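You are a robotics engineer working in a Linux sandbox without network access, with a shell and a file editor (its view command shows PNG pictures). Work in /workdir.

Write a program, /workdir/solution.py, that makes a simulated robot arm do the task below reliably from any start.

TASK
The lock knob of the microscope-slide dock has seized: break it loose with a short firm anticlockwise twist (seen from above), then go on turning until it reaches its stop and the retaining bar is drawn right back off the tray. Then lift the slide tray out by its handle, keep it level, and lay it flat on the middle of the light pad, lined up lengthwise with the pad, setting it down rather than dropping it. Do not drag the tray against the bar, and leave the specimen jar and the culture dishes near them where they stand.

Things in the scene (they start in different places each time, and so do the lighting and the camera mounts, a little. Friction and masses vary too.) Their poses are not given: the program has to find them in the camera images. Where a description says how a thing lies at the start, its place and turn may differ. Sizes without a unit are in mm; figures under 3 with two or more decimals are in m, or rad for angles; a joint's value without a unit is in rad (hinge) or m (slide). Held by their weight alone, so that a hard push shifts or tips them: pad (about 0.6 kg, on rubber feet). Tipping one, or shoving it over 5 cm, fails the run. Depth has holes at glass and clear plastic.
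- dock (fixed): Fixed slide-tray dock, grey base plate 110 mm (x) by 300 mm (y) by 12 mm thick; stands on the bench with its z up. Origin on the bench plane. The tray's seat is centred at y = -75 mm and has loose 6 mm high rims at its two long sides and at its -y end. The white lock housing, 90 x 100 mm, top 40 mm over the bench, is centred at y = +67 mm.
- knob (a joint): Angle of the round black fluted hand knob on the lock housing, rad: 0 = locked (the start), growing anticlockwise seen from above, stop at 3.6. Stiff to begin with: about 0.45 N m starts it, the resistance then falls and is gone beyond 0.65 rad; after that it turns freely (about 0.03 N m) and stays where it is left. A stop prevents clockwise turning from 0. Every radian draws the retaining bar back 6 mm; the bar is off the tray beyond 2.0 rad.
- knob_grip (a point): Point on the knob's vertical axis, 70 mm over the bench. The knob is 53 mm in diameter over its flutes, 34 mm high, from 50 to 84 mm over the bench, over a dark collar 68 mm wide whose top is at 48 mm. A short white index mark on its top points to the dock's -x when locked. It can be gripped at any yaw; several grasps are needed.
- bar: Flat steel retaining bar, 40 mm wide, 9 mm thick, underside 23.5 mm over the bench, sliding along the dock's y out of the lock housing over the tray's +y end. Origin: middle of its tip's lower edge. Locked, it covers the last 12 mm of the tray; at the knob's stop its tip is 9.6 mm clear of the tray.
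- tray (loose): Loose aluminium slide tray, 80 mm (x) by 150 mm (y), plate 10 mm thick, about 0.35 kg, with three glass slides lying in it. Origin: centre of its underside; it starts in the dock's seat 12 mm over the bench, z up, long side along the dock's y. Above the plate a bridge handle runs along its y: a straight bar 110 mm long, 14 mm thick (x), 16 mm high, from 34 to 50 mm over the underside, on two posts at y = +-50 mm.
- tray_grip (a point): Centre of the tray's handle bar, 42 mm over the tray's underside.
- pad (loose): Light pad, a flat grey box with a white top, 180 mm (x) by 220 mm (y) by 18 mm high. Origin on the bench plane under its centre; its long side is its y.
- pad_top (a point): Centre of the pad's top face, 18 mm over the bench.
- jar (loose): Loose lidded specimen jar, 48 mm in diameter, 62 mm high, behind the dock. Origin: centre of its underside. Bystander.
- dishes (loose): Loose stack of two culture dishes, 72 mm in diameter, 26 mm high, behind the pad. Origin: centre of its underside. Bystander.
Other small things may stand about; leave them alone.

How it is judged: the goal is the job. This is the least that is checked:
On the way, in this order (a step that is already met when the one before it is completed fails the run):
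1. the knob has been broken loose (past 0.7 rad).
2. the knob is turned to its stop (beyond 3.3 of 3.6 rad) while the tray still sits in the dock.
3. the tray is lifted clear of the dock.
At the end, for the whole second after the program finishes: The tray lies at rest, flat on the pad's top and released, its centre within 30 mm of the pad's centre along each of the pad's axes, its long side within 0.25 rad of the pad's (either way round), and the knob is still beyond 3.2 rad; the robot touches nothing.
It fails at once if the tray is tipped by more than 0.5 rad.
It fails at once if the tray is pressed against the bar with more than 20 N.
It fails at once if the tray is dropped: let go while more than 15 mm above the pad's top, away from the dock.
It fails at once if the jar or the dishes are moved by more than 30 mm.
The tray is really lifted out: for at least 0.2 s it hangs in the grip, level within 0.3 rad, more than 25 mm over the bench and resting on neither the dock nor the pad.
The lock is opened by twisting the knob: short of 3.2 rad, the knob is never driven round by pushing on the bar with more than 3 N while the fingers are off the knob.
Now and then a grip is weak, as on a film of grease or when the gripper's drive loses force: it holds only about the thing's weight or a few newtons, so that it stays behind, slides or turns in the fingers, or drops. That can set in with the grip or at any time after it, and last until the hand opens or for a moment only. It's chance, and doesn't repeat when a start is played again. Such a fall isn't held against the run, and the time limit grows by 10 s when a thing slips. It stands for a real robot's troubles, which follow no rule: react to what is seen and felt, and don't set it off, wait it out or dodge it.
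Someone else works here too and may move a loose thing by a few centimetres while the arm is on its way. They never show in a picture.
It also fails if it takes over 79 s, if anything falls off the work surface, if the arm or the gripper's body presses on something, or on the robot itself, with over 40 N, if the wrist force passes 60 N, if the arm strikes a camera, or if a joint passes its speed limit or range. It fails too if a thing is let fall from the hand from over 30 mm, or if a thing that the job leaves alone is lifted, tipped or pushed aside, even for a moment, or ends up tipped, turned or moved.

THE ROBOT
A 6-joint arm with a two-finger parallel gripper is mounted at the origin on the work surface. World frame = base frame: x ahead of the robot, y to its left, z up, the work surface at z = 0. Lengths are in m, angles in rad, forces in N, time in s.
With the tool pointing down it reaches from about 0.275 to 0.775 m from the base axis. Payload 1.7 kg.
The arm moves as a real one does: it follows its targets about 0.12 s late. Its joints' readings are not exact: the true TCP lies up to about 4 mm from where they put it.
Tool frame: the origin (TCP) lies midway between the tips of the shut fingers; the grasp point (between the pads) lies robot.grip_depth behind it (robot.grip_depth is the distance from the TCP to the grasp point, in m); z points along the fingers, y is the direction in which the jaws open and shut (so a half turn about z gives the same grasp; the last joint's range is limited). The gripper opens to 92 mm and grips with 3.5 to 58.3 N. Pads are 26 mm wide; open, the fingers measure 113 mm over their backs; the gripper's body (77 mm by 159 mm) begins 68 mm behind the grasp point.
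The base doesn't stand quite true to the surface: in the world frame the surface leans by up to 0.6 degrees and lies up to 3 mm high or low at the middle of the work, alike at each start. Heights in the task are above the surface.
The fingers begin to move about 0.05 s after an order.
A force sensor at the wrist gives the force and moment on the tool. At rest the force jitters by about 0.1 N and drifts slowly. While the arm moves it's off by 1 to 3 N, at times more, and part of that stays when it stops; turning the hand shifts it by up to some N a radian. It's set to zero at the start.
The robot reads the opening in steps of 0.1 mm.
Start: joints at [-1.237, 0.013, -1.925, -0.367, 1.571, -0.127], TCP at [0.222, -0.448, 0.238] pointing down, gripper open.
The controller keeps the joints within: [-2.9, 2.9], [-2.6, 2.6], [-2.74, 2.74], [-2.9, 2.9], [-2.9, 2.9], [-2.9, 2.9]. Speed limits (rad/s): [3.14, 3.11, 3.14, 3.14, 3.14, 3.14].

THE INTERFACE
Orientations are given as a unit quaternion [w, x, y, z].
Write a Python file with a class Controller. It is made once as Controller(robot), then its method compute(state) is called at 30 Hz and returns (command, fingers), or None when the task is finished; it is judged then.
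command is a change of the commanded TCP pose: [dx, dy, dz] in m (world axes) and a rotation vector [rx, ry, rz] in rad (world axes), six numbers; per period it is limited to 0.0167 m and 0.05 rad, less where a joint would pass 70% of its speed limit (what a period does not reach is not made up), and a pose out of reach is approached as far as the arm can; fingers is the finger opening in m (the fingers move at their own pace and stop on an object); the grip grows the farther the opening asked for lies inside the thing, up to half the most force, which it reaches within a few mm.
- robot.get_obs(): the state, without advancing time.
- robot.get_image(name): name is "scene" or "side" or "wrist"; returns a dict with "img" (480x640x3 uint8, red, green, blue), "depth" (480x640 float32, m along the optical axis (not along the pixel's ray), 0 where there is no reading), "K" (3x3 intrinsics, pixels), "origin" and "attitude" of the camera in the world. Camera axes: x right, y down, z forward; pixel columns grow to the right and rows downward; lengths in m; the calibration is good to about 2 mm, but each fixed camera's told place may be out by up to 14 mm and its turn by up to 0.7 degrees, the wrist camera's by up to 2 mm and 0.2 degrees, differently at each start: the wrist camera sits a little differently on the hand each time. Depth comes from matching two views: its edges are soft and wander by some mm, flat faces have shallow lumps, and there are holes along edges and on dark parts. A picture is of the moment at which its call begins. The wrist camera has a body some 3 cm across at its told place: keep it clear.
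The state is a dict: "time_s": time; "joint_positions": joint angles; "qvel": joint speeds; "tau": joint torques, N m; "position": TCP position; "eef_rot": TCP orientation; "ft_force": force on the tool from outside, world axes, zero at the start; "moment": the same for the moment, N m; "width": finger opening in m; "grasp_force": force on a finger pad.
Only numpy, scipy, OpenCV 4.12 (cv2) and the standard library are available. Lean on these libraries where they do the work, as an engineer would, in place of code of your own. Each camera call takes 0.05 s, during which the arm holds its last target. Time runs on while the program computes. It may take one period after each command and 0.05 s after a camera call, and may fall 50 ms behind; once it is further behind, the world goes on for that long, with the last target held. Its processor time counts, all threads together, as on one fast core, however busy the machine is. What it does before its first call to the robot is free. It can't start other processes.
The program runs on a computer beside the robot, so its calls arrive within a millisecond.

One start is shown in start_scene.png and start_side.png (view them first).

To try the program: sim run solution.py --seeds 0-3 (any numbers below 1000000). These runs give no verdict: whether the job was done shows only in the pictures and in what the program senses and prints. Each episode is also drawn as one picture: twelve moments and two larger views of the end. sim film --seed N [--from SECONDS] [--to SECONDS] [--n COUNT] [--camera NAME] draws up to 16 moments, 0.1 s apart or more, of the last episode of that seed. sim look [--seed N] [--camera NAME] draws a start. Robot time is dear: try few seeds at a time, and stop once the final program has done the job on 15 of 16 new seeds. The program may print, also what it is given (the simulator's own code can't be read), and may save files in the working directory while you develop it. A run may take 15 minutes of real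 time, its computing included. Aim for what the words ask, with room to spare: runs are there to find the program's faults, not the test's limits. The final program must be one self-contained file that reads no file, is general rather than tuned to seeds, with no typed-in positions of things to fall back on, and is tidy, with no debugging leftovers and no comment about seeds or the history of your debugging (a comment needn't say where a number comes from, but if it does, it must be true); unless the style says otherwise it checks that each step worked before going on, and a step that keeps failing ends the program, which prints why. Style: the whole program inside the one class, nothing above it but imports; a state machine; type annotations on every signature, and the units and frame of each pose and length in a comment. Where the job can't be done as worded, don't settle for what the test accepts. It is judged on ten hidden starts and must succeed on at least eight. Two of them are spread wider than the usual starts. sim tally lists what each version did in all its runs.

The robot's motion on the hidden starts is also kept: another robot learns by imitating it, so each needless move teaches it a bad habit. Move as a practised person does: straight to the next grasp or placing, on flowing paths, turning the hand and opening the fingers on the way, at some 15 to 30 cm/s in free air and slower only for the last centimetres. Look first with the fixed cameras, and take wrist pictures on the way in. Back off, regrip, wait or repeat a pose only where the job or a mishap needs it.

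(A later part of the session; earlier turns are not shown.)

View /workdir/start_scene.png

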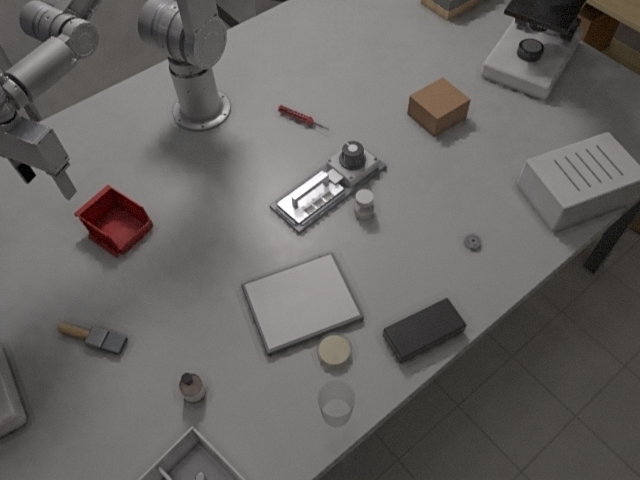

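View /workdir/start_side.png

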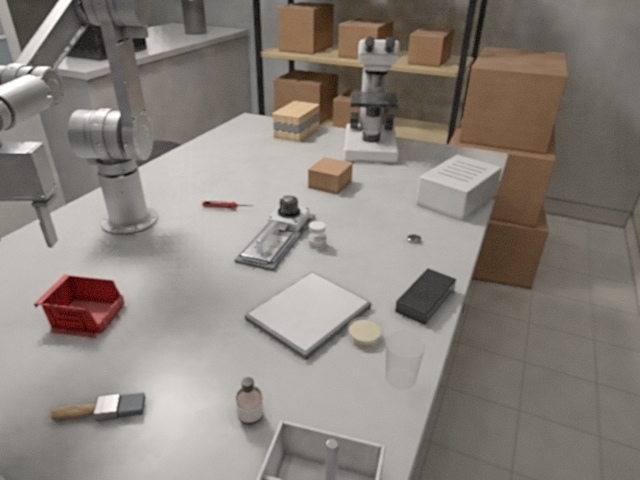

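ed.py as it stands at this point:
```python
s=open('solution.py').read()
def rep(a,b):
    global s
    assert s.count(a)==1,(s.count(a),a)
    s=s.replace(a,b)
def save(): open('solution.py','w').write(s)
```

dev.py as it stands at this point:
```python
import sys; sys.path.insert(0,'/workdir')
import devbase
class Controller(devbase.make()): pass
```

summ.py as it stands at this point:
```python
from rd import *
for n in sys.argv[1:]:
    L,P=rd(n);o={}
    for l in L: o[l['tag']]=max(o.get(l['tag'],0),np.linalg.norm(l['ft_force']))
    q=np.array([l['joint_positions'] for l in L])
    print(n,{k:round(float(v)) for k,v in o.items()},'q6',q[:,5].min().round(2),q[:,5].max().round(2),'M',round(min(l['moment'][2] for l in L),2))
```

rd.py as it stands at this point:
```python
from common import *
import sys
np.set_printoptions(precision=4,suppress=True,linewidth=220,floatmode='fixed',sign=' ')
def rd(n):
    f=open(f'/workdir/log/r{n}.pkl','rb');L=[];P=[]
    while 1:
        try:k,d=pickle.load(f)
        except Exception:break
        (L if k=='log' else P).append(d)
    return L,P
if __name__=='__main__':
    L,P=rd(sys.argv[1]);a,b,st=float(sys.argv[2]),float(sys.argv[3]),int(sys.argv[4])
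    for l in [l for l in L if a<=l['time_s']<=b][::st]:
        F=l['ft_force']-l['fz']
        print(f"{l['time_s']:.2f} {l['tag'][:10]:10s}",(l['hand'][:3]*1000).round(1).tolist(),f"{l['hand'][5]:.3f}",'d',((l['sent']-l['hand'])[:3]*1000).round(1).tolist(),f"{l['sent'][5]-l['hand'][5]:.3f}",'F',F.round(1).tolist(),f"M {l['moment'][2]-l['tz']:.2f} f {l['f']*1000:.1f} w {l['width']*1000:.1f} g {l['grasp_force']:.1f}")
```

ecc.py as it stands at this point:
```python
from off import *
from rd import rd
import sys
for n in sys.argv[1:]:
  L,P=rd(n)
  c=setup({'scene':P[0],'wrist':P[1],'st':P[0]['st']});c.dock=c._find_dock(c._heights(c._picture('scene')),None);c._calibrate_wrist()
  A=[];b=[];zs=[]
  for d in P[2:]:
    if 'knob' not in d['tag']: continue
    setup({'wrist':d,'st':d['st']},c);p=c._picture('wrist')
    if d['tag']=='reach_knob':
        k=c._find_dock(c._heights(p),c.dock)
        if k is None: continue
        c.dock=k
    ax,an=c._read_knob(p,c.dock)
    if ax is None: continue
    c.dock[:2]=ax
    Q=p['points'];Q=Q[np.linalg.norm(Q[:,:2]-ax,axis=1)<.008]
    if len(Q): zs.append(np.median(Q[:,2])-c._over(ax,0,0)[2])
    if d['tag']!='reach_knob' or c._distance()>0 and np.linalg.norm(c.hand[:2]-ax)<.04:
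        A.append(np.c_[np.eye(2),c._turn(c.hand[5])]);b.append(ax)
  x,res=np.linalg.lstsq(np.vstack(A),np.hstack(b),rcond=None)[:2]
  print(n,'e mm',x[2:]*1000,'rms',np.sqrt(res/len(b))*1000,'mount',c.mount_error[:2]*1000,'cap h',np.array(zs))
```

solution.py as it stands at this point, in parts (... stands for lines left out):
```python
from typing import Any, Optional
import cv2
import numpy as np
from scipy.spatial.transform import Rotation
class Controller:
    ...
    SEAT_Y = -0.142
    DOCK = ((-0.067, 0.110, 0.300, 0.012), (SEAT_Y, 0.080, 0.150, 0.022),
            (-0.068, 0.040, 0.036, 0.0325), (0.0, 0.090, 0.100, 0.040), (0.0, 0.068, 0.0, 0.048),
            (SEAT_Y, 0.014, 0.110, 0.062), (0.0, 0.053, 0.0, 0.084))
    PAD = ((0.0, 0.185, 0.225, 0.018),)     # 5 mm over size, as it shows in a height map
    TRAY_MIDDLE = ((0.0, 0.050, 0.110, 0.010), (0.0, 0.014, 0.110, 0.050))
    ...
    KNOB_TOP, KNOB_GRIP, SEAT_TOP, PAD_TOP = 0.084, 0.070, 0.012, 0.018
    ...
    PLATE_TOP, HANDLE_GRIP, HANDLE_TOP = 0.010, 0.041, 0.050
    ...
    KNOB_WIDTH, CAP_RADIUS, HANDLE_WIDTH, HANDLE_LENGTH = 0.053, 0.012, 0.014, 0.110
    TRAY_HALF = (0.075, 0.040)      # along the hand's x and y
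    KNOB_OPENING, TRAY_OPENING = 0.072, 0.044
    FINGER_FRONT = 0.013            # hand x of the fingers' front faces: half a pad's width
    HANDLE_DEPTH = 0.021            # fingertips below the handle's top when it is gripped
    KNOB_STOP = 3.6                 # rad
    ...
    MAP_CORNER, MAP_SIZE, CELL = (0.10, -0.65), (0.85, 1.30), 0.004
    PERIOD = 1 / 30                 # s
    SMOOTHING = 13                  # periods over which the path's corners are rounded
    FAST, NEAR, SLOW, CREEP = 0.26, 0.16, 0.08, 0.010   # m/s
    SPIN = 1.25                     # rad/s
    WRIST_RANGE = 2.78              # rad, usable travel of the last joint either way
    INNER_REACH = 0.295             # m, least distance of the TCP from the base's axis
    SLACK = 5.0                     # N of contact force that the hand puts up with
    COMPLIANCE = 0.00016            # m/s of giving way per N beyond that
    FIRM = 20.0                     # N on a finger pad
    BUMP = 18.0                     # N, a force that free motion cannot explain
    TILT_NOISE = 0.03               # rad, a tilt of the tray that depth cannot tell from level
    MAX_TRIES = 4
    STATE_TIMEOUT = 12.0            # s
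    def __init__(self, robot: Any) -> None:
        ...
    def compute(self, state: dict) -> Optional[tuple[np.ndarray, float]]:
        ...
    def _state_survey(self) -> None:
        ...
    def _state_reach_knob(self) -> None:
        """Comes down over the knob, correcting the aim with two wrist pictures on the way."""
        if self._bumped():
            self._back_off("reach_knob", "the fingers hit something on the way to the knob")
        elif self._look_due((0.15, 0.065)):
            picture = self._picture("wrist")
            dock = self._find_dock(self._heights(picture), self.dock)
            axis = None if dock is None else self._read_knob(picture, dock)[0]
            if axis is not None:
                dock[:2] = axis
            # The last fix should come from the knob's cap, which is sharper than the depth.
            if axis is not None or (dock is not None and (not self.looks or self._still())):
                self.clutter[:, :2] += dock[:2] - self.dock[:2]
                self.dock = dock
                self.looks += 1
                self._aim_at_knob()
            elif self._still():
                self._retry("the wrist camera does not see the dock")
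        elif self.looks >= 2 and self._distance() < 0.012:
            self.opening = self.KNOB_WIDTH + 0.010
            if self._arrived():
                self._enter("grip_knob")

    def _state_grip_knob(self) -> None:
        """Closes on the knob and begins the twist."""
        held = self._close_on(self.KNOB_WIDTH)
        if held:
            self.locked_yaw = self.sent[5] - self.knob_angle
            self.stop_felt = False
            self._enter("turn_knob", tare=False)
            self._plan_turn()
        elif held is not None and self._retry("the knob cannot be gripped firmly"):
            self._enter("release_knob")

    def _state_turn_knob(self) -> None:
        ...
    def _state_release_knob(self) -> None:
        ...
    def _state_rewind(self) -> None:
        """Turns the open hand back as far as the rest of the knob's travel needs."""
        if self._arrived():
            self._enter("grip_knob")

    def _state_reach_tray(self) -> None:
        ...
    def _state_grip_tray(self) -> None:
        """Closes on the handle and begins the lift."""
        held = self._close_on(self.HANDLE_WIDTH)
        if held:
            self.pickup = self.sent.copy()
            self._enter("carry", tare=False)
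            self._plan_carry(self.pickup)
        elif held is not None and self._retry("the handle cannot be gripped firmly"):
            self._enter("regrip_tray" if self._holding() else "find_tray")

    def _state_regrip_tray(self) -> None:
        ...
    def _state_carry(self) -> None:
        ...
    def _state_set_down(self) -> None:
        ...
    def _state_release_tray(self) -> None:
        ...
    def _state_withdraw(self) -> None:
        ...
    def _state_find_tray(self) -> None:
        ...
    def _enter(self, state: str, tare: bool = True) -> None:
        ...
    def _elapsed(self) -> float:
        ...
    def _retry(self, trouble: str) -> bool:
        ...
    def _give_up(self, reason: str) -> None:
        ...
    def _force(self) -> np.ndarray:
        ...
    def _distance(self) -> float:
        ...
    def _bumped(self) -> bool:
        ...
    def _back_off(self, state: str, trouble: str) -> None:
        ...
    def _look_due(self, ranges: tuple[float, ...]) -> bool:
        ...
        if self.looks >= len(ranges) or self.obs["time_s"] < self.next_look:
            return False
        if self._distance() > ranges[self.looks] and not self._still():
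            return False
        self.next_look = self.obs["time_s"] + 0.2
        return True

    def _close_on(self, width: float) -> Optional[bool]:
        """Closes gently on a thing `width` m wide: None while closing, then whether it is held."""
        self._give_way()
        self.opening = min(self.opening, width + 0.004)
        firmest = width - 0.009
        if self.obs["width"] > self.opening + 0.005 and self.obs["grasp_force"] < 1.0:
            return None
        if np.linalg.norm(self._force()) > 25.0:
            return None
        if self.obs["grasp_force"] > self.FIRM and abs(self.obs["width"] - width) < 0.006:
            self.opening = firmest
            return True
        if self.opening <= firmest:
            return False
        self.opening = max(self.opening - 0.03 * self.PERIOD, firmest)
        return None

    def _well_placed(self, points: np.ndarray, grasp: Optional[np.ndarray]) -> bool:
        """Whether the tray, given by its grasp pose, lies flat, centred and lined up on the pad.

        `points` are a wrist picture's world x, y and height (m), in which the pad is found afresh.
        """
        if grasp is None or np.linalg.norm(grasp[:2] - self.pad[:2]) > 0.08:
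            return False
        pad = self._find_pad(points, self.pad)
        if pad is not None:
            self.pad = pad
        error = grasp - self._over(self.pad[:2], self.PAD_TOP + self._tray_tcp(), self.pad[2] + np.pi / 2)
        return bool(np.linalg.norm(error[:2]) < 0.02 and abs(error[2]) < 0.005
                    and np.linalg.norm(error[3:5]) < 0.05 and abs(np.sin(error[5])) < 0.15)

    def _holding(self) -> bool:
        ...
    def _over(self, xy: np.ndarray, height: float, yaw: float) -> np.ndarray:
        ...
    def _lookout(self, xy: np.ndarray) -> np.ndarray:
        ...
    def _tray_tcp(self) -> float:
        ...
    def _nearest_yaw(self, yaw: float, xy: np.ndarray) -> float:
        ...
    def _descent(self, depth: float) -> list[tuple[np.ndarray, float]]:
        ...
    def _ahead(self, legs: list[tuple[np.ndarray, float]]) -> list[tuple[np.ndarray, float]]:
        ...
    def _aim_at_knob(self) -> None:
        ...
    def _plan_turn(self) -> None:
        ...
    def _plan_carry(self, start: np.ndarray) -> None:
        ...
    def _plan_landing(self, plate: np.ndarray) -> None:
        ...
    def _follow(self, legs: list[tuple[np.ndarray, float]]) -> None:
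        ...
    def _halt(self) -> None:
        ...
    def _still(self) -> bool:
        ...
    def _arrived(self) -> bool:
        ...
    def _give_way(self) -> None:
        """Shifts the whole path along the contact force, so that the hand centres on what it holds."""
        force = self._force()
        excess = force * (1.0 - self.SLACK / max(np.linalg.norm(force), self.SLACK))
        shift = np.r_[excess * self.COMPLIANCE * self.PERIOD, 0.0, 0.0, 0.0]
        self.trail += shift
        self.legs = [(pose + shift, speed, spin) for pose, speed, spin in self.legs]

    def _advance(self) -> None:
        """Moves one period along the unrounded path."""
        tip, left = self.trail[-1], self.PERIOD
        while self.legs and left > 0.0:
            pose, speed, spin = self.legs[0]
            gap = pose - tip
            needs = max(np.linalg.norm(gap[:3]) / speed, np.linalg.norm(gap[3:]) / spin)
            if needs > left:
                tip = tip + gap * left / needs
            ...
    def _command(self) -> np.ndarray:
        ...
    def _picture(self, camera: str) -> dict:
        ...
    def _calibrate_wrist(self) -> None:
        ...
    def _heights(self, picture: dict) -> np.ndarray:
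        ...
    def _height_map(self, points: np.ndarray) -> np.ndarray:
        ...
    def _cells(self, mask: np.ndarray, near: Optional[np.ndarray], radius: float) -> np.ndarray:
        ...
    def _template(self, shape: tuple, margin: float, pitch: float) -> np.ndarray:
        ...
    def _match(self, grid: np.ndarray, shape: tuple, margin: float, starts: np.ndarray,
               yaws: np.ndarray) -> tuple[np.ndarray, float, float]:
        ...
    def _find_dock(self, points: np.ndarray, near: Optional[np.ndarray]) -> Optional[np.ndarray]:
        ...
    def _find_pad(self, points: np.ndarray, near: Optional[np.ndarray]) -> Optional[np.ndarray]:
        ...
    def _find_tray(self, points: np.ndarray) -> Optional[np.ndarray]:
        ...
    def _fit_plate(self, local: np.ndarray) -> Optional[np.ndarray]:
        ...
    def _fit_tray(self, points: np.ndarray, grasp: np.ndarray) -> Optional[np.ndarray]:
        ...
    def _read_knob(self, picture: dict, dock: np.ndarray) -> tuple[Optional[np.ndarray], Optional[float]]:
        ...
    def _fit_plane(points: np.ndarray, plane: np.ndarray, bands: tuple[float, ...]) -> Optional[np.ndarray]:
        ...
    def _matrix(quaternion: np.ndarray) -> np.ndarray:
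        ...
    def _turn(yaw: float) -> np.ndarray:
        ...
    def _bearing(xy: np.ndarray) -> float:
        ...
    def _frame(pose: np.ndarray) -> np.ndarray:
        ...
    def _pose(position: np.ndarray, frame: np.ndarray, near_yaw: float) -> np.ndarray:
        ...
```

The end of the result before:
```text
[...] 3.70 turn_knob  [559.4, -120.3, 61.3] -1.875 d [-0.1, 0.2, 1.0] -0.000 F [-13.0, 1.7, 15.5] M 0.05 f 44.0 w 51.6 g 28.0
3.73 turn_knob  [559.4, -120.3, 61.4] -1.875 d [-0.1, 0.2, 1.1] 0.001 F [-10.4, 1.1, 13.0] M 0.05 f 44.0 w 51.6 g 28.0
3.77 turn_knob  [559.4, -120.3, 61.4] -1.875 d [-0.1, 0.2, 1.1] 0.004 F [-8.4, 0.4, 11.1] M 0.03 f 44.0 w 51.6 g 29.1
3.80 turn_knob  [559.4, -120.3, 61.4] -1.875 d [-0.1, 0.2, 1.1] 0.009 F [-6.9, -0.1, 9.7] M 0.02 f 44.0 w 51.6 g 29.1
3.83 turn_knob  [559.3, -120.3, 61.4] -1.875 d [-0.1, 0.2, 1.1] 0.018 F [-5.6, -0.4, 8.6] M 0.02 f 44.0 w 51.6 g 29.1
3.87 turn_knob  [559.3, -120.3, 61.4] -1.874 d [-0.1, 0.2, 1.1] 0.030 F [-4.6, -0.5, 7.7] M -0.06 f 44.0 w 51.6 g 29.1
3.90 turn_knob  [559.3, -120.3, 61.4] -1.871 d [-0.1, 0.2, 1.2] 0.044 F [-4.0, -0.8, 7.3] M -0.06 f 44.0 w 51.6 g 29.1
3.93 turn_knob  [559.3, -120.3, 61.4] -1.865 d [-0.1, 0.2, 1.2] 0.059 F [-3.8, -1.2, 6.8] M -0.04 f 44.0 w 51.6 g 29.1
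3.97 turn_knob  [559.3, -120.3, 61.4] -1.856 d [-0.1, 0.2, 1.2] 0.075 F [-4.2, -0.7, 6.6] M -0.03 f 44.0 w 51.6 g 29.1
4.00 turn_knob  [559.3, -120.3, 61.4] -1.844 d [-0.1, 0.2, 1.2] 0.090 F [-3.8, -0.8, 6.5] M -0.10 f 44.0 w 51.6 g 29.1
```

```bash
cd /workdir; cp solution.py v9.py; python3 - <<'E'
from ed import *
import ed
a=ed.s.index("    def _close_on"); b=ed.s.index("    def _well_placed")
ed.s=ed.s[:a]+'''    def _close_on(self, width: float, pace: float) -> Optional[bool]:
        """Closes on a thing `width` m wide, the last millimetres at `pace` m/s.

        Returns None while closing, then whether the thing is firmly held.
        """
        self._give_way()
        gap, squeeze, push = self.obs["width"], self.obs["grasp_force"], np.linalg.norm(self._force())
        firmest = width - 0.009
        if squeeze > self.FIRM and push < self.BUMP and abs(gap - width) < 0.006:
            self.opening = firmest
            return True
        if push > 8.0:
            self.opening = gap      # one finger has landed first: ease off while the hand centres
        elif gap > width + 0.006 and self.opening >= width + 0.004:
            self.opening = width + 0.004
        elif self.opening > firmest:
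            self.opening -= (pace if self.opening > width - 0.003 else 0.04) * self.PERIOD
        else:
            return False
        return None

'''+ed.s[b:]
rep("self._close_on(self.KNOB_WIDTH)","self._close_on(self.KNOB_WIDTH, 0.012)")
rep("self._close_on(self.HANDLE_WIDTH)","self._close_on(self.HANDLE_WIDTH, 0.025)")
rep('''            if self._arrived():
                self._enter("grip_knob")

    def _state_grip_knob''','''            if self._arrived():
                self._centre_on_knob()
                self._enter("grip_knob")

    def _state_grip_knob''')
rep('''        excess = force * (1.0 - self.SLACK / max(np.linalg.norm(force), self.SLACK))
        shift = np.r_[excess * self.COMPLIANCE * self.PERIOD, 0.0, 0.0, 0.0]
''','''        excess = force * (1.0 - self.SLACK / max(np.linalg.norm(force), self.SLACK))
        self._shift(excess * self.COMPLIANCE * self.PERIOD)

    def _centre_on_knob(self) -> None:
        """Takes out the last millimetre with a picture of the knob between the fingers."""
        axis, _ = self._read_knob(self._picture("wrist"), self.dock)
        if axis is not None:
            self._shift(np.r_[np.clip(axis - self.dock[:2], -0.003, 0.003), 0.0])
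            self.dock[:2] = axis

    def _shift(self, offset: np.ndarray) -> None:
        """Moves the whole path by a small offset (m, world axes) at once."""
        shift = np.r_[offset, 0.0, 0.0, 0.0]
''')
rep('"""Shifts the whole path along the contact force, so that the hand centres on what it holds."""','"""Yields to the contact force, so that the hand centres on what it holds."""')
rep("correcting the aim with two wrist pictures on the way.","correcting the aim with wrist pictures on the way.")
save()
E
sim run dev.py --seeds 212,210,213 | grep -E 'seed|peaks|knob|log|again' | cut -c1-110; python3 summ.py 18 19 20; python3 rd.py 18 2.9 4.1 1
```

```text
seed 212: ran (19.65 s)
  peaks (forces smoothed over 0.04 s; joint_speed as a share of its limit): {'wrist_N': 36.22, 'joint_speed': 
    log 19
    0.00 reach_knob [ 0.2223 -0.4475  0.2379  0.0012  0.0004 -1.1101]
       1.83 knob None None hand -1.7
       2.32 knob [ 0.5606 -0.1204] 0.015 hand -1.857
       3.07 knob [ 0.559  -0.1208] 0.015 hand -1.875
    3.07 grip_knob [ 0.559  -0.1208  0.0611 -0.0119 -0.0034 -1.8748]
    6.05 turn_knob [ 0.56   -0.1211  0.0599 -0.0119 -0.0034 -1.8746]
       7.05 knob [ 0.559  -0.1208] 0.626 hand 0.622
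    9.00 release_knob [ 0.5584 -0.1213  0.0605 -0.0119 -0.0034  1.228 ]
       9.13 knob [ 0.559  -0.1204] 3.052 hand 3.079
    9.1 s: the knob does not reach its stop; trying again.
    9.22 grip_knob [ 0.5584 -0.1213  0.0606 -0.0119 -0.0034  1.228 ]
    10.02 turn_knob [ 0.559  -0.1204  0.0611 -0.0119 -0.0034  1.2283]
    11.05 release_knob [ 0.559  -0.1205  0.061  -0.0119 -0.0034  1.7873]
       11.18 knob None 3.593 hand 3.608
seed 210: ran (18.53 s)
  peaks (forces smoothed over 0.04 s; joint_speed as a share of its limit): {'wrist_N': 17.59, 'joint_speed': 
    log 18
    0.00 reach_knob [ 0.2223 -0.4475  0.2379  0.0012  0.0004 -1.1101]
       1.80 knob None -0.253 hand -1.751
       2.28 knob [ 0.5682 -0.1492] 0.001 hand -1.926
       3.00 knob [ 0.5674 -0.1488] 0.018 hand -1.945
    3.00 grip_knob [ 0.5674 -0.1488  0.0607 -0.0177 -0.0024 -1.9448]
    6.15 turn_knob [ 0.5685 -0.1492  0.0599 -0.0177 -0.0024 -1.9446]
       7.15 knob [ 0.5674 -0.1492] 0.629 hand 0.619
    10.03 release_knob [ 0.567  -0.1491  0.061  -0.0177 -0.0024  1.674 ]
       10.17 knob [ 0.5678 -0.1488] 3.631 hand 3.626
seed 213: ran (16.63 s)
  peaks (forces smoothed over 0.04 s; joint_speed as a share of its limit): {'wrist_N': 10.84, 'joint_speed': 
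    log 20
    0.00 reach_knob [ 0.2223 -0.4475  0.2379  0.0012  0.0004 -1.1101]
       2.07 knob [ 0.5762 -0.0568] 0.011 hand -1.901
       2.55 knob [ 0.577  -0.0558] -0.003 hand -2.084
       3.27 knob [ 0.5766 -0.0554] 0.015 hand -2.105
    3.27 grip_knob [ 0.5766 -0.0554  0.0612 -0.016  -0.0025 -2.1048]
    4.05 turn_knob [ 0.5766 -0.0554  0.0612 -0.016  -0.0025 -2.1046]
       5.05 knob [ 0.5766 -0.0554] 0.643 hand 0.62
    8.00 release_knob [ 0.5763 -0.0565  0.062  -0.016  -0.0025  1.5104]
       8.13 knob [ 0.5766 -0.055 ] 3.61 hand 3.637
seed 210 drawn, picture: /workdir/pics/film_58_210.png
seed 212 drawn, picture: /workdir/pics/film_58_212.png
seed 213 drawn, picture: /workdir/pics/film_58_213.png
18 {'reach_knob': 3, 'grip_knob': 13, 'turn_knob': 18, 'release_knob': 8, 'reach_tray': 4, 'grip_tray': 2, 'carry': 5, 'set_down': 3, 'release_tray': 14, 'withdraw': 3, 'done': 1} q6 -2.21 1.59 M -1.23
19 {'reach_knob': 3, 'grip_knob': 18, 'turn_knob': 35, 'release_knob': 36, 'rewind': 2, 'reach_tray': 4, 'grip_tray': 3, 'carry': 7, 'set_down': 4, 'release_tray': 8, 'withdraw': 4, 'done': 2} q6 -2.27 1.56 M -1.18
20 {'reach_knob': 3, 'grip_knob': 5, 'turn_knob': 11, 'release_knob': 10, 'reach_tray': 5, 'grip_tray': 4, 'carry': 7, 'set_down': 5, 'release_tray': 9, 'withdraw': 5, 'done': 3} q6 -1.95 1.91 M -0.99
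2.90 reach_knob [567.9, -150.6, 67.3] -1.945 d [0.3, 1.3, -6.1] 0.000 F [-0.8, -0.7, -0.1] M -0.04 f 63.0 w 70.9 g 0.0
2.93 reach_knob [567.9, -150.2, 65.4] -1.945 d [0.3, 1.0, -4.5] 0.000 F [-0.3, -0.0, -0.6] M -0.02 f 63.0 w 67.3 g 0.0
2.97 reach_knob [567.8, -150.0, 63.8] -1.945 d [0.3, 0.8, -3.0] 0.000 F [-0.3, -0.3, -0.6] M -0.03 f 63.0 w 65.1 g 0.0
3.00 grip_knob  [567.8, -149.8, 62.6] -1.945 d [-0.4, 1.0, -1.9] 0.000 F [0.0, 0.0, 0.0] M 0.00 f 63.0 w 64.0 g 0.0
3.08 grip_knob  [567.9, -149.6, 61.2] -1.945 d [-0.5, 0.8, -0.5] -0.000 F [1.0, -0.2, 0.5] M -0.01 f 57.0 w 63.2 g 0.0
3.12 grip_knob  [568.0, -149.6, 61.2] -1.945 d [-0.6, 0.8, -0.5] -0.000 F [0.6, -0.2, 0.8] M 0.01 f 57.0 w 63.0 g 0.0
3.15 grip_knob  [568.0, -149.5, 61.2] -1.945 d [-0.6, 0.7, -0.5] 0.000 F [0.8, -0.4, 1.0] M -0.00 f 57.0 w 62.0 g 0.0
3.18 grip_knob  [567.8, -149.4, 61.0] -1.945 d [-0.4, 0.6, -0.3] 0.000 F [0.6, -0.3, 1.1] M 0.00 f 57.0 w 59.5 g 0.0
3.22 grip_knob  [567.5, -149.3, 60.7] -1.945 d [-0.1, 0.5, -0.0] 0.000 F [0.3, -0.1, 1.1] M 0.02 f 56.6 w 58.2 g 0.0
3.25 grip_knob  [567.3, -149.2, 60.5] -1.945 d [0.1, 0.4, 0.2] 0.000 F [0.3, -0.1, 1.1] M 0.00 f 56.2 w 57.7 g 0.0
3.28 grip_knob  [567.1, -149.1, 60.3] -1.945 d [0.3, 0.3, 0.3] 0.000 F [0.4, -0.4, 1.0] M 0.00 f 55.8 w 57.2 g 0.0
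3.32 grip_knob  [567.1, -149.0, 60.3] -1.945 d [0.3, 0.2, 0.4] -0.000 F [0.6, -0.3, 0.9] M 0.01 f 55.4 w 56.8 g 0.0
3.35 grip_knob  [567.1, -149.0, 60.3] -1.945 d [0.3, 0.2, 0.4] 0.000 F [0.7, -0.2, 1.1] M 0.01 f 55.0 w 56.4 g 0.0
3.38 grip_knob  [567.1, -149.0, 60.3] -1.945 d [0.3, 0.2, 0.4] 0.000 F [0.6, -0.3, 1.0] M 0.00 f 54.6 w 56.0 g 0.0
3.42 grip_knob  [567.2, -149.0, 60.3] -1.945 d [0.2, 0.2, 0.4] 0.000 F [0.6, -0.3, 1.0] M -0.00 f 54.2 w 55.6 g 0.0
3.45 grip_knob  [567.2, -149.0, 60.3] -1.945 d [0.2, 0.2, 0.4] 0.000 F [0.6, -0.3, 1.0] M -0.02 f 53.8 w 55.1 g 0.0
3.48 grip_knob  [567.2, -149.0, 60.3] -1.945 d [0.2, 0.2, 0.4] 0.000 F [0.8, -0.4, 1.0] M -0.01 f 53.4 w 54.7 g 0.0
3.52 grip_knob  [567.2, -149.0, 60.3] -1.945 d [0.2, 0.2, 0.4] 0.000 F [0.6, -0.3, 1.0] M 0.01 f 53.0 w 54.4 g 0.0
3.55 grip_knob  [567.2, -149.0, 60.3] -1.945 d [0.2, 0.2, 0.4] 0.000 F [0.6, -0.4, 0.9] M -0.01 f 52.6 w 54.0 g 0.0
3.58 grip_knob  [567.2, -149.0, 60.3] -1.945 d [0.2, 0.2, 0.4] 0.000 F [0.7, -0.4, 0.9] M -0.01 f 52.2 w 53.6 g 0.0
3.62 grip_knob  [567.2, -149.0, 60.3] -1.945 d [0.2, 0.2, 0.4] 0.000 F [0.7, -0.4, 1.0] M -0.00 f 51.8 w 53.2 g 0.0
3.65 grip_knob  [567.2, -149.0, 60.3] -1.945 d [0.2, 0.2, 0.4] 0.000 F [1.2, -0.6, 0.8] M -0.00 f 51.4 w 52.7 g 0.5
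3.68 grip_knob  [567.3, -149.0, 60.4] -1.945 d [0.1, 0.2, 0.3] 0.000 F [5.5, -2.1, -1.4] M 0.01 f 51.0 w 52.5 g 2.4
3.72 grip_knob  [567.4, -149.0, 60.5] -1.945 d [0.1, 0.2, 0.2] 0.000 F [8.8, -3.3, -4.3] M 0.03 f 52.0 w 52.0 g 4.2
3.75 grip_knob  [567.4, -149.1, 60.5] -1.945 d [0.1, 0.2, 0.1] 0.000 F [10.0, -4.0, -6.4] M 0.03 f 51.7 w 51.7 g 18.1
3.78 grip_knob  [567.4, -149.1, 60.5] -1.945 d [0.1, 0.2, 0.1] 0.000 F [9.7, -3.9, -6.2] M 0.02 f 51.9 w 51.9 g 9.1
3.82 grip_knob  [567.4, -149.1, 60.5] -1.945 d [0.1, 0.2, 0.1] 0.000 F [9.1, -3.7, -5.9] M 0.02 f 51.9 w 51.9 g 4.9
3.85 grip_knob  [567.4, -149.1, 60.5] -1.945 d [0.1, 0.2, 0.1] 0.000 F [8.9, -3.7, -5.7] M 0.03 f 51.9 w 51.9 g 4.6
3.88 grip_knob  [567.4, -149.0, 60.5] -1.945 d [0.2, 0.2, 0.1] 0.000 F [8.5, -3.5, -5.6] M 0.02 f 51.9 w 51.9 g 4.1
3.92 grip_knob  [567.4, -149.1, 60.5] -1.945 d [0.2, 0.2, 0.1] 0.000 F [8.2, -3.4, -5.5] M 0.02 f 52.0 w 52.0 g 4.0
3.95 grip_knob  [567.4, -149.0, 60.5] -1.945 d [0.2, 0.2, 0.0] 0.000 F [8.1, -3.3, -5.5] M 0.01 f 52.0 w 52.0 g 4.0
3.98 grip_knob  [567.4, -149.0, 60.5] -1.945 d [0.3, 0.1, 0.0] 0.000 F [7.6, -3.1, -5.3] M 0.02 f 52.0 w 52.0 g 3.7
4.02 grip_knob  [567.4, -149.0, 60.5] -1.945 d [0.3, 0.1, 0.0] 0.000 F [6.9, -2.9, -5.3] M 0.01 f 52.0 w 52.0 g 3.3
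4.05 grip_knob  [567.4, -149.0, 60.5] -1.945 d [0.3, 0.1, 0.0] 0.000 F [6.5, -2.7, -5.0] M 0.01 f 52.0 w 52.0 g 3.1
4.08 grip_knob  [567.4, -149.0, 60.5] -1.945 d [0.3, 0.1, 0.0] 0.000 F [6.5, -2.6, -5.1] M 0.02 f 52.0 w 52.0 g 3.0
```

```bash
cd /workdir; python3 rd.py 19 3.5 6.0 6;  python3 rd.py 19 6.0 9.2 2; echo; python3 rd.py 17 4.0 7.6 4; python3 ecc.py 16 17 18 19 20 9 10 11 12 15
```

```text
3.52 grip_knob  [558.6, -120.1, 59.9] -1.875 d [0.4, -0.7, 1.2] -0.000 F [0.3, 0.2, -0.3] M 0.00 f 53.8 w 55.1 g 0.0
3.72 grip_knob  [558.9, -120.1, 60.8] -1.874 d [0.1, -0.7, 0.3] -0.001 F [5.5, -1.1, -4.7] M -0.00 f 51.4 w 52.7 g 2.6
3.92 grip_knob  [559.1, -120.2, 60.9] -1.874 d [0.2, -0.7, -0.1] -0.001 F [8.9, -2.8, -11.0] M 0.02 f 52.3 w 52.3 g 4.5
4.12 grip_knob  [559.1, -120.2, 61.0] -1.874 d [0.2, -0.7, -0.3] -0.001 F [5.6, -1.6, -6.4] M 0.00 f 52.3 w 52.3 g 2.8
4.32 grip_knob  [559.1, -120.2, 61.0] -1.874 d [0.3, -0.7, -0.4] -0.001 F [5.6, -1.6, -6.4] M 0.01 f 52.3 w 52.3 g 2.8
4.52 grip_knob  [559.1, -120.2, 61.0] -1.874 d [0.4, -0.8, -0.5] -0.001 F [5.6, -1.7, -6.4] M 0.01 f 52.3 w 52.3 g 2.8
4.72 grip_knob  [559.1, -120.2, 61.0] -1.874 d [0.5, -0.8, -0.5] -0.001 F [5.7, -1.6, -6.5] M 0.00 f 52.3 w 52.3 g 2.8
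4.92 grip_knob  [559.1, -120.2, 61.0] -1.874 d [0.5, -0.8, -0.6] -0.001 F [5.6, -1.7, -6.5] M 0.01 f 52.3 w 52.3 g 2.8
5.12 grip_knob  [559.1, -120.2, 61.0] -1.874 d [0.6, -0.8, -0.7] -0.001 F [5.7, -1.6, -6.5] M 0.00 f 52.3 w 52.3 g 2.8
5.32 grip_knob  [559.1, -120.2, 61.0] -1.874 d [0.7, -0.8, -0.8] -0.001 F [5.6, -1.6, -6.4] M 0.01 f 52.3 w 52.3 g 2.8
5.52 grip_knob  [559.1, -120.2, 61.0] -1.874 d [0.8, -0.9, -0.9] -0.001 F [5.6, -1.6, -6.4] M 0.00 f 52.3 w 52.3 g 2.8
5.72 grip_knob  [559.1, -120.2, 61.0] -1.874 d [0.9, -0.9, -1.0] -0.001 F [5.6, -1.7, -6.4] M 0.01 f 52.3 w 52.3 g 2.8
5.92 grip_knob  [559.2, -120.2, 61.1] -1.874 d [0.8, -0.9, -1.2] -0.001 F [1.4, 0.0, -1.4] M -0.00 f 51.5 w 52.3 g 0.4
6.02 grip_knob  [559.5, -120.3, 61.4] -1.874 d [0.5, -0.8, -1.5] -0.001 F [-7.9, 2.7, 1.7] M -0.02 f 51.7 w 51.7 g 17.0
6.08 turn_knob  [559.5, -120.3, 61.4] -1.874 d [0.4, -0.7, -1.4] 0.000 F [-8.5, 2.9, 4.0] M -0.01 f 44.0 w 51.7 g 14.9
6.15 turn_knob  [559.5, -120.3, 61.4] -1.874 d [0.4, -0.7, -1.4] 0.008 F [-9.4, 3.3, 4.6] M -0.03 f 44.0 w 51.6 g 29.2
6.22 turn_knob  [559.5, -120.3, 61.4] -1.871 d [0.3, -0.7, -1.4] 0.027 F [-9.7, 3.4, 4.6] M -0.02 f 44.0 w 51.6 g 29.2
6.28 turn_knob  [559.5, -120.3, 61.4] -1.862 d [0.2, -0.7, -1.3] 0.056 F [-10.3, 3.2, 4.6] M -0.01 f 44.0 w 51.6 g 29.2
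6.35 turn_knob  [559.5, -120.3, 61.4] -1.841 d [0.2, -0.7, -1.3] 0.087 F [-11.9, 3.7, 5.9] M -0.12 f 44.0 w 51.6 g 29.2
6.42 turn_knob  [559.5, -120.3, 61.3] -1.808 d [0.1, -0.6, -1.2] 0.113 F [-13.2, 5.0, 6.4] M -0.27 f 44.0 w 51.6 g 29.2
6.48 turn_knob  [559.5, -120.3, 61.3] -1.760 d [-0.0, -0.6, -1.1] 0.126 F [-17.4, 5.6, 8.5] M -0.11 f 44.0 w 51.6 g 29.2
6.55 turn_knob  [559.4, -120.3, 61.3] -1.706 d [-0.1, -0.6, -1.0] 0.131 F [-19.7, 6.2, 12.3] M -0.02 f 44.0 w 51.6 g 29.2
6.62 turn_knob  [559.4, -120.3, 61.3] -1.648 d [-0.2, -0.5, -0.8] 0.133 F [-22.5, 5.9, 16.9] M 0.05 f 44.0 w 51.6 g 29.2
6.68 turn_knob  [559.3, -120.3, 61.2] -1.588 d [-0.4, -0.5, -0.6] 0.133 F [-23.5, 6.2, 20.1] M 0.08 f 44.0 w 51.6 g 29.2
6.75 turn_knob  [559.2, -120.3, 61.2] -1.528 d [-0.5, -0.4, -0.4] 0.133 F [-24.4, 6.3, 23.5] M 0.11 f 44.0 w 51.6 g 29.2
6.82 turn_knob  [559.1, -120.3, 61.2] -1.468 d [-0.6, -0.3, -0.3] 0.133 F [-20.6, 4.4, 19.3] M 0.13 f 44.0 w 51.6 g 29.2
6.88 turn_knob  [559.0, -120.3, 61.3] -1.407 d [-0.7, -0.3, -0.2] 0.134 F [-14.9, 2.3, 13.4] M 0.14 f 44.0 w 51.6 g 29.2
6.95 turn_knob  [558.9, -120.3, 61.3] -1.347 d [-0.7, -0.3, -0.1] 0.138 F [-11.6, 1.0, 10.6] M 0.12 f 44.0 w 51.6 g 29.2
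7.02 turn_knob  [558.8, -120.3, 61.3] -1.285 d [-0.7, -0.3, -0.1] 0.146 F [-9.7, 0.5, 9.0] M 0.10 f 44.0 w 51.6 g 29.2
7.13 turn_knob  [558.8, -120.3, 61.4] -1.181 d [-0.7, -0.3, -0.1] 0.120 F [-9.1, -0.7, 6.0] M -0.12 f 44.0 w 51.6 g 29.2
7.20 turn_knob  [558.8, -120.3, 61.3] -1.132 d [-0.7, -0.3, -0.0] 0.152 F [-9.1, -1.2, 6.4] M -0.07 f 44.0 w 51.6 g 29.2
7.27 turn_knob  [558.7, -120.4, 61.4] -1.068 d [-0.6, -0.3, -0.0] 0.171 F [-6.8, -0.2, 4.6] M -0.03 f 44.0 w 51.6 g 29.1
7.33 turn_knob  [558.6, -120.4, 61.4] -0.993 d [-0.6, -0.2, 0.0] 0.179 F [-6.4, -0.2, 3.9] M -0.01 f 44.0 w 51.6 g 29.1
7.40 turn_knob  [558.5, -120.5, 61.4] -0.913 d [-0.6, -0.2, 0.0] 0.183 F [-7.9, 0.5, 5.6] M -0.01 f 44.0 w 51.6 g 29.1
7.47 turn_knob  [558.5, -120.5, 61.4] -0.831 d [-0.5, -0.1, 0.1] 0.184 F [-8.7, -0.8, 6.2] M -0.01 f 44.0 w 51.6 g 29.1
7.53 turn_knob  [558.4, -120.6, 61.4] -0.748 d [-0.5, -0.1, 0.1] 0.185 F [-6.8, -1.4, 3.7] M -0.00 f 44.0 w 51.6 g 29.1
7.60 turn_knob  [558.4, -120.6, 61.4] -0.665 d [-0.5, -0.0, 0.1] 0.185 F [-7.2, -1.6, 4.2] M -0.01 f 44.0 w 51.6 g 29.1
7.67 turn_knob  [558.3, -120.7, 61.4] -0.582 d [-0.5, 0.1, 0.1] 0.185 F [-8.2, -1.2, 3.6] M 0.00 f 44.0 w 51.6 g 29.1
7.73 turn_knob  [558.3, -120.8, 61.4] -0.499 d [-0.5, 0.1, 0.1] 0.185 F [-8.1, -2.4, 3.9] M 0.00 f 44.0 w 51.6 g 29.1
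7.80 turn_knob  [558.2, -120.8, 61.4] -0.416 d [-0.5, 0.2, 0.1] 0.185 F [-8.2, -1.3, 2.5] M 0.01 f 44.0 w 51.6 g 29.1
7.87 turn_knob  [558.2, -120.9, 61.4] -0.332 d [-0.4, 0.3, 0.1] 0.185 F [-6.2, -2.4, 2.6] M -0.00 f 44.0 w 51.6 g 29.1
7.93 turn_knob  [558.1, -121.0, 61.4] -0.249 d [-0.4, 0.3, 0.1] 0.185 F [-6.7, -2.5, 1.1] M -0.00 f 44.0 w 51.6 g 29.1
8.00 turn_knob  [558.1, -121.1, 61.4] -0.166 d [-0.4, 0.4, 0.1] 0.185 F [-4.5, -3.0, 1.5] M -0.00 f 44.0 w 51.6 g 29.1
8.07 turn_knob  [558.1, -121.2, 61.4] -0.083 d [-0.4, 0.5, 0.1] 0.186 F [-5.4, -4.5, 0.5] M -0.01 f 44.0 w 51.6 g 29.1
8.13 turn_knob  [558.1, -121.2, 61.4] 0.001 d [-0.4, 0.5, 0.1] 0.186 F [-4.9, -4.6, 1.5] M 0.00 f 44.0 w 51.6 g 29.1
8.20 turn_knob  [558.1, -121.3, 61.4] 0.084 d [-0.4, 0.6, 0.1] 0.186 F [-4.5, -5.2, -0.3] M 0.01 f 44.0 w 51.6 g 29.1
8.27 turn_knob  [558.1, -121.4, 61.4] 0.167 d [-0.4, 0.7, 0.1] 0.186 F [-4.0, -4.7, -2.1] M -0.00 f 44.0 w 51.6 g 29.1
8.33 turn_knob  [558.1, -121.5, 61.4] 0.251 d [-0.5, 0.8, 0.1] 0.186 F [-2.8, -4.7, -1.4] M -0.00 f 44.0 w 51.6 g 29.1
8.40 turn_knob  [558.1, -121.6, 61.4] 0.334 d [-0.5, 0.8, 0.1] 0.186 F [-0.3, -4.8, -3.2] M -0.00 f 44.0 w 51.6 g 29.1
8.47 turn_knob  [558.1, -121.6, 61.5] 0.417 d [-0.5, 0.9, 0.0] 0.186 F [1.0, -6.9, -5.4] M -0.01 f 44.0 w 51.6 g 29.1
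8.53 turn_knob  [558.1, -121.7, 61.5] 0.500 d [-0.5, 0.9, -0.0] 0.186 F [3.9, -7.0, -8.1] M 0.00 f 44.0 w 51.6 g 29.1
8.60 turn_knob  [558.1, -121.8, 61.5] 0.584 d [-0.4, 0.9, -0.1] 0.186 F [7.4, -7.3, -9.5] M 0.00 f 44.0 w 51.6 g 29.1
8.67 turn_knob  [558.2, -121.9, 61.5] 0.667 d [-0.4, 1.0, -0.2] 0.186 F [9.4, -8.1, -12.6] M -0.01 f 44.0 w 51.6 g 29.1
8.73 turn_knob  [558.2, -121.9, 61.5] 0.750 d [-0.3, 0.9, -0.3] 0.186 F [12.2, -8.6, -14.9] M 0.01 f 44.0 w 51.6 g 29.1
8.80 turn_knob  [558.2, -122.0, 61.6] 0.833 d [-0.2, 0.9, -0.5] 0.186 F [15.1, -9.8, -18.3] M 0.00 f 44.0 w 51.6 g 29.1
8.87 turn_knob  [558.3, -122.0, 61.6] 0.917 d [-0.1, 0.9, -0.7] 0.186 F [17.0, -10.8, -21.1] M 0.00 f 44.0 w 51.6 g 29.1
8.93 turn_knob  [558.3, -122.1, 61.6] 1.000 d [0.0, 0.8, -1.0] 0.186 F [19.2, -10.9, -23.9] M 0.00 f 44.0 w 51.6 g 29.2
9.00 release_kn [558.4, -122.1, 61.7] 1.083 d [0.0, 0.8, -1.1] 0.145 F [0.0, 0.0, 0.0] M 0.00 f 44.0 w 51.6 g 29.2
9.07 release_kn [558.5, -122.2, 61.6] 1.159 d [-0.1, 0.8, -1.1] 0.068 F [-5.4, 2.3, 5.5] M 0.01 f 72.0 w 51.6 g 29.1
9.13 rewind     [558.7, -121.5, 61.6] 1.201 d [-0.3, 0.2, -1.1] 0.027 F [0.0, 0.0, 0.0] M 0.00 f 72.0 w 57.4 g 0.0

4.00 turn_knob  [559.3, -120.3, 61.4] -1.844 d [-0.1, 0.2, 1.2] 0.090 F [-3.8, -0.8, 6.5] M -0.10 f 44.0 w 51.6 g 29.1
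4.13 turn_knob  [559.2, -120.2, 61.4] -1.764 d [-0.1, 0.1, 1.2] 0.129 F [-5.2, 0.2, 7.0] M -0.12 f 44.0 w 51.6 g 29.1
4.27 turn_knob  [559.1, -120.2, 61.4] -1.651 d [0.0, 0.1, 1.3] 0.136 F [-5.3, -1.2, 8.9] M 0.06 f 44.0 w 51.6 g 29.1
4.40 turn_knob  [558.9, -120.3, 61.4] -1.531 d [0.1, 0.1, 1.4] 0.136 F [-5.2, -0.7, 8.4] M 0.13 f 44.0 w 51.6 g 29.1
4.53 turn_knob  [558.8, -120.3, 61.4] -1.410 d [0.2, 0.2, 1.5] 0.136 F [-5.1, -0.7, 6.8] M 0.14 f 44.0 w 51.6 g 29.1
4.67 turn_knob  [558.7, -120.4, 61.4] -1.288 d [0.3, 0.2, 1.5] 0.149 F [-4.8, -3.4, 6.4] M 0.10 f 44.0 w 51.6 g 29.1
4.85 turn_knob  [558.6, -120.4, 61.4] -1.135 d [0.3, 0.2, 1.6] 0.155 F [-5.8, -3.4, 6.9] M -0.09 f 44.0 w 51.6 g 29.1
4.98 turn_knob  [558.5, -120.5, 61.4] -0.996 d [0.4, 0.2, 1.6] 0.182 F [-5.9, -4.5, 4.6] M -0.01 f 44.0 w 51.6 g 29.1
5.12 turn_knob  [558.4, -120.6, 61.4] -0.834 d [0.4, 0.3, 1.7] 0.187 F [-5.2, -6.0, 4.5] M -0.01 f 44.0 w 51.6 g 29.1
5.25 turn_knob  [558.3, -120.7, 61.4] -0.668 d [0.5, 0.4, 1.7] 0.187 F [-5.4, -6.1, 4.6] M -0.00 f 44.0 w 51.6 g 29.1
5.38 turn_knob  [558.2, -120.8, 61.5] -0.501 d [0.5, 0.4, 1.7] 0.187 F [-4.9, -7.4, 3.8] M 0.00 f 44.0 w 51.6 g 29.1
5.52 turn_knob  [558.1, -121.0, 61.5] -0.334 d [0.5, 0.5, 1.8] 0.187 F [-5.7, -9.2, 2.1] M 0.00 f 44.0 w 51.6 g 29.1
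5.65 turn_knob  [558.1, -121.1, 61.5] -0.167 d [0.4, 0.5, 1.8] 0.187 F [-4.7, -11.3, -0.3] M 0.01 f 44.0 w 51.6 g 29.1
5.78 turn_knob  [558.1, -121.3, 61.5] -0.000 d [0.4, 0.5, 1.7] 0.187 F [-3.3, -11.3, -1.7] M 0.01 f 44.0 w 51.6 g 29.1
5.92 turn_knob  [558.1, -121.5, 61.5] 0.166 d [0.4, 0.6, 1.7] 0.187 F [1.0, -11.4, -3.6] M 0.01 f 44.0 w 51.6 g 29.1
6.05 turn_knob  [558.1, -121.6, 61.6] 0.333 d [0.4, 0.6, 1.6] 0.187 F [2.5, -12.8, -6.5] M -0.00 f 44.0 w 51.6 g 29.1
6.18 turn_knob  [558.2, -121.8, 61.6] 0.500 d [0.4, 0.5, 1.3] 0.187 F [6.3, -13.6, -12.2] M 0.00 f 44.0 w 51.6 g 29.1
6.32 turn_knob  [558.2, -121.9, 61.7] 0.666 d [0.5, 0.4, 1.0] 0.187 F [12.4, -14.0, -16.9] M 0.01 f 44.0 w 51.6 g 29.1
6.45 turn_knob  [558.3, -122.0, 61.7] 0.833 d [0.7, 0.2, 0.7] 0.187 F [14.8, -15.1, -17.0] M -0.00 f 44.0 w 51.6 g 29.1
6.58 turn_knob  [558.4, -122.0, 61.8] 1.000 d [0.8, 0.0, 0.2] 0.187 F [14.7, -15.1, -20.1] M -0.01 f 44.0 w 51.6 g 29.1
6.72 turn_knob  [558.7, -122.1, 61.7] 1.167 d [0.8, -0.1, 0.0] 0.186 F [9.2, -13.5, -13.7] M -0.00 f 44.0 w 51.6 g 29.1
6.85 turn_knob  [558.9, -122.2, 61.7] 1.334 d [0.7, -0.3, -0.1] 0.184 F [5.3, -12.4, -9.8] M -0.01 f 44.0 w 51.6 g 29.1
6.98 turn_knob  [559.0, -122.2, 61.7] 1.496 d [0.6, -0.4, -0.2] 0.148 F [4.0, -11.5, -6.7] M -0.00 f 44.0 w 51.6 g 29.1
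7.12 turn_knob  [559.2, -122.2, 61.7] 1.622 d [0.5, -0.6, -0.3] 0.072 F [2.4, -11.7, -6.9] M 0.01 f 44.0 w 51.6 g 29.1
7.25 turn_knob  [559.2, -122.2, 61.7] 1.683 d [0.5, -0.7, -0.3] 0.028 F [1.5, -9.3, -4.8] M -0.00 f 44.0 w 51.6 g 29.1
7.38 turn_knob  [559.3, -122.2, 61.7] 1.709 d [0.4, -0.8, -0.4] 0.019 F [0.4, -9.0, -3.6] M 0.00 f 44.0 w 51.6 g 29.1
7.52 turn_knob  [559.3, -122.2, 61.7] 1.726 d [0.4, -0.9, -0.4] 0.017 F [-0.2, -8.9, -3.1] M 0.00 f 44.0 w 51.6 g 29.1
16 e mm [ 0.1046 -0.0095] rms [ 0.3637] mount [-2.3681 -0.6811] cap h [ 0.0854  0.0852  0.0853]
17 e mm [-2.7113 -0.6356] rms [] mount [-2.9903  1.3517] cap h [ 0.0856  0.0854]
18 e mm [ 0.0805 -0.0889] rms [ 0.3728] mount [-2.3681 -0.6811] cap h [ 0.0854  0.0854  0.0854  0.0854]
19 e mm [-0.1905  0.2288] rms [ 0.6477] mount [-2.9903  1.3517] cap h [ 0.0856  0.0855  0.0856  0.0855]
20 e mm [ 0.0386 -0.0645] rms [ 0.3052] mount [-1.2532  0.1645] cap h [ 0.0852  0.0850  0.0852  0.0852  0.0851]
9 e mm [ 0.4263 -0.0355] rms [ 0.1823] mount [-1.6821  0.2248] cap h [ 0.0853  0.0849  0.0850  0.0849  0.0850]
10 e mm [-0.0384  0.0196] rms [ 0.2495] mount [-1.2938  0.8420] cap h [ 0.0857  0.0857  0.0855  0.0855  0.0855  0.0854]
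11 e mm [-0.4039 -0.0390] rms [ 0.2519] mount [-1.1977  0.3229] cap h [ 0.0856  0.0858  0.0859  0.0857  0.0858]
12 e mm [ 0.2754 -0.2000] rms [ 0.3100] mount [-0.2323  0.4713] cap h [ 0.0852  0.0848  0.0849  0.0849  0.0849]
15 e mm [-0.1016  0.0383] rms [ 0.1578] mount [-2.1246  0.1536] cap h [ 0.0857  0.0857  0.0858  0.0858]
```

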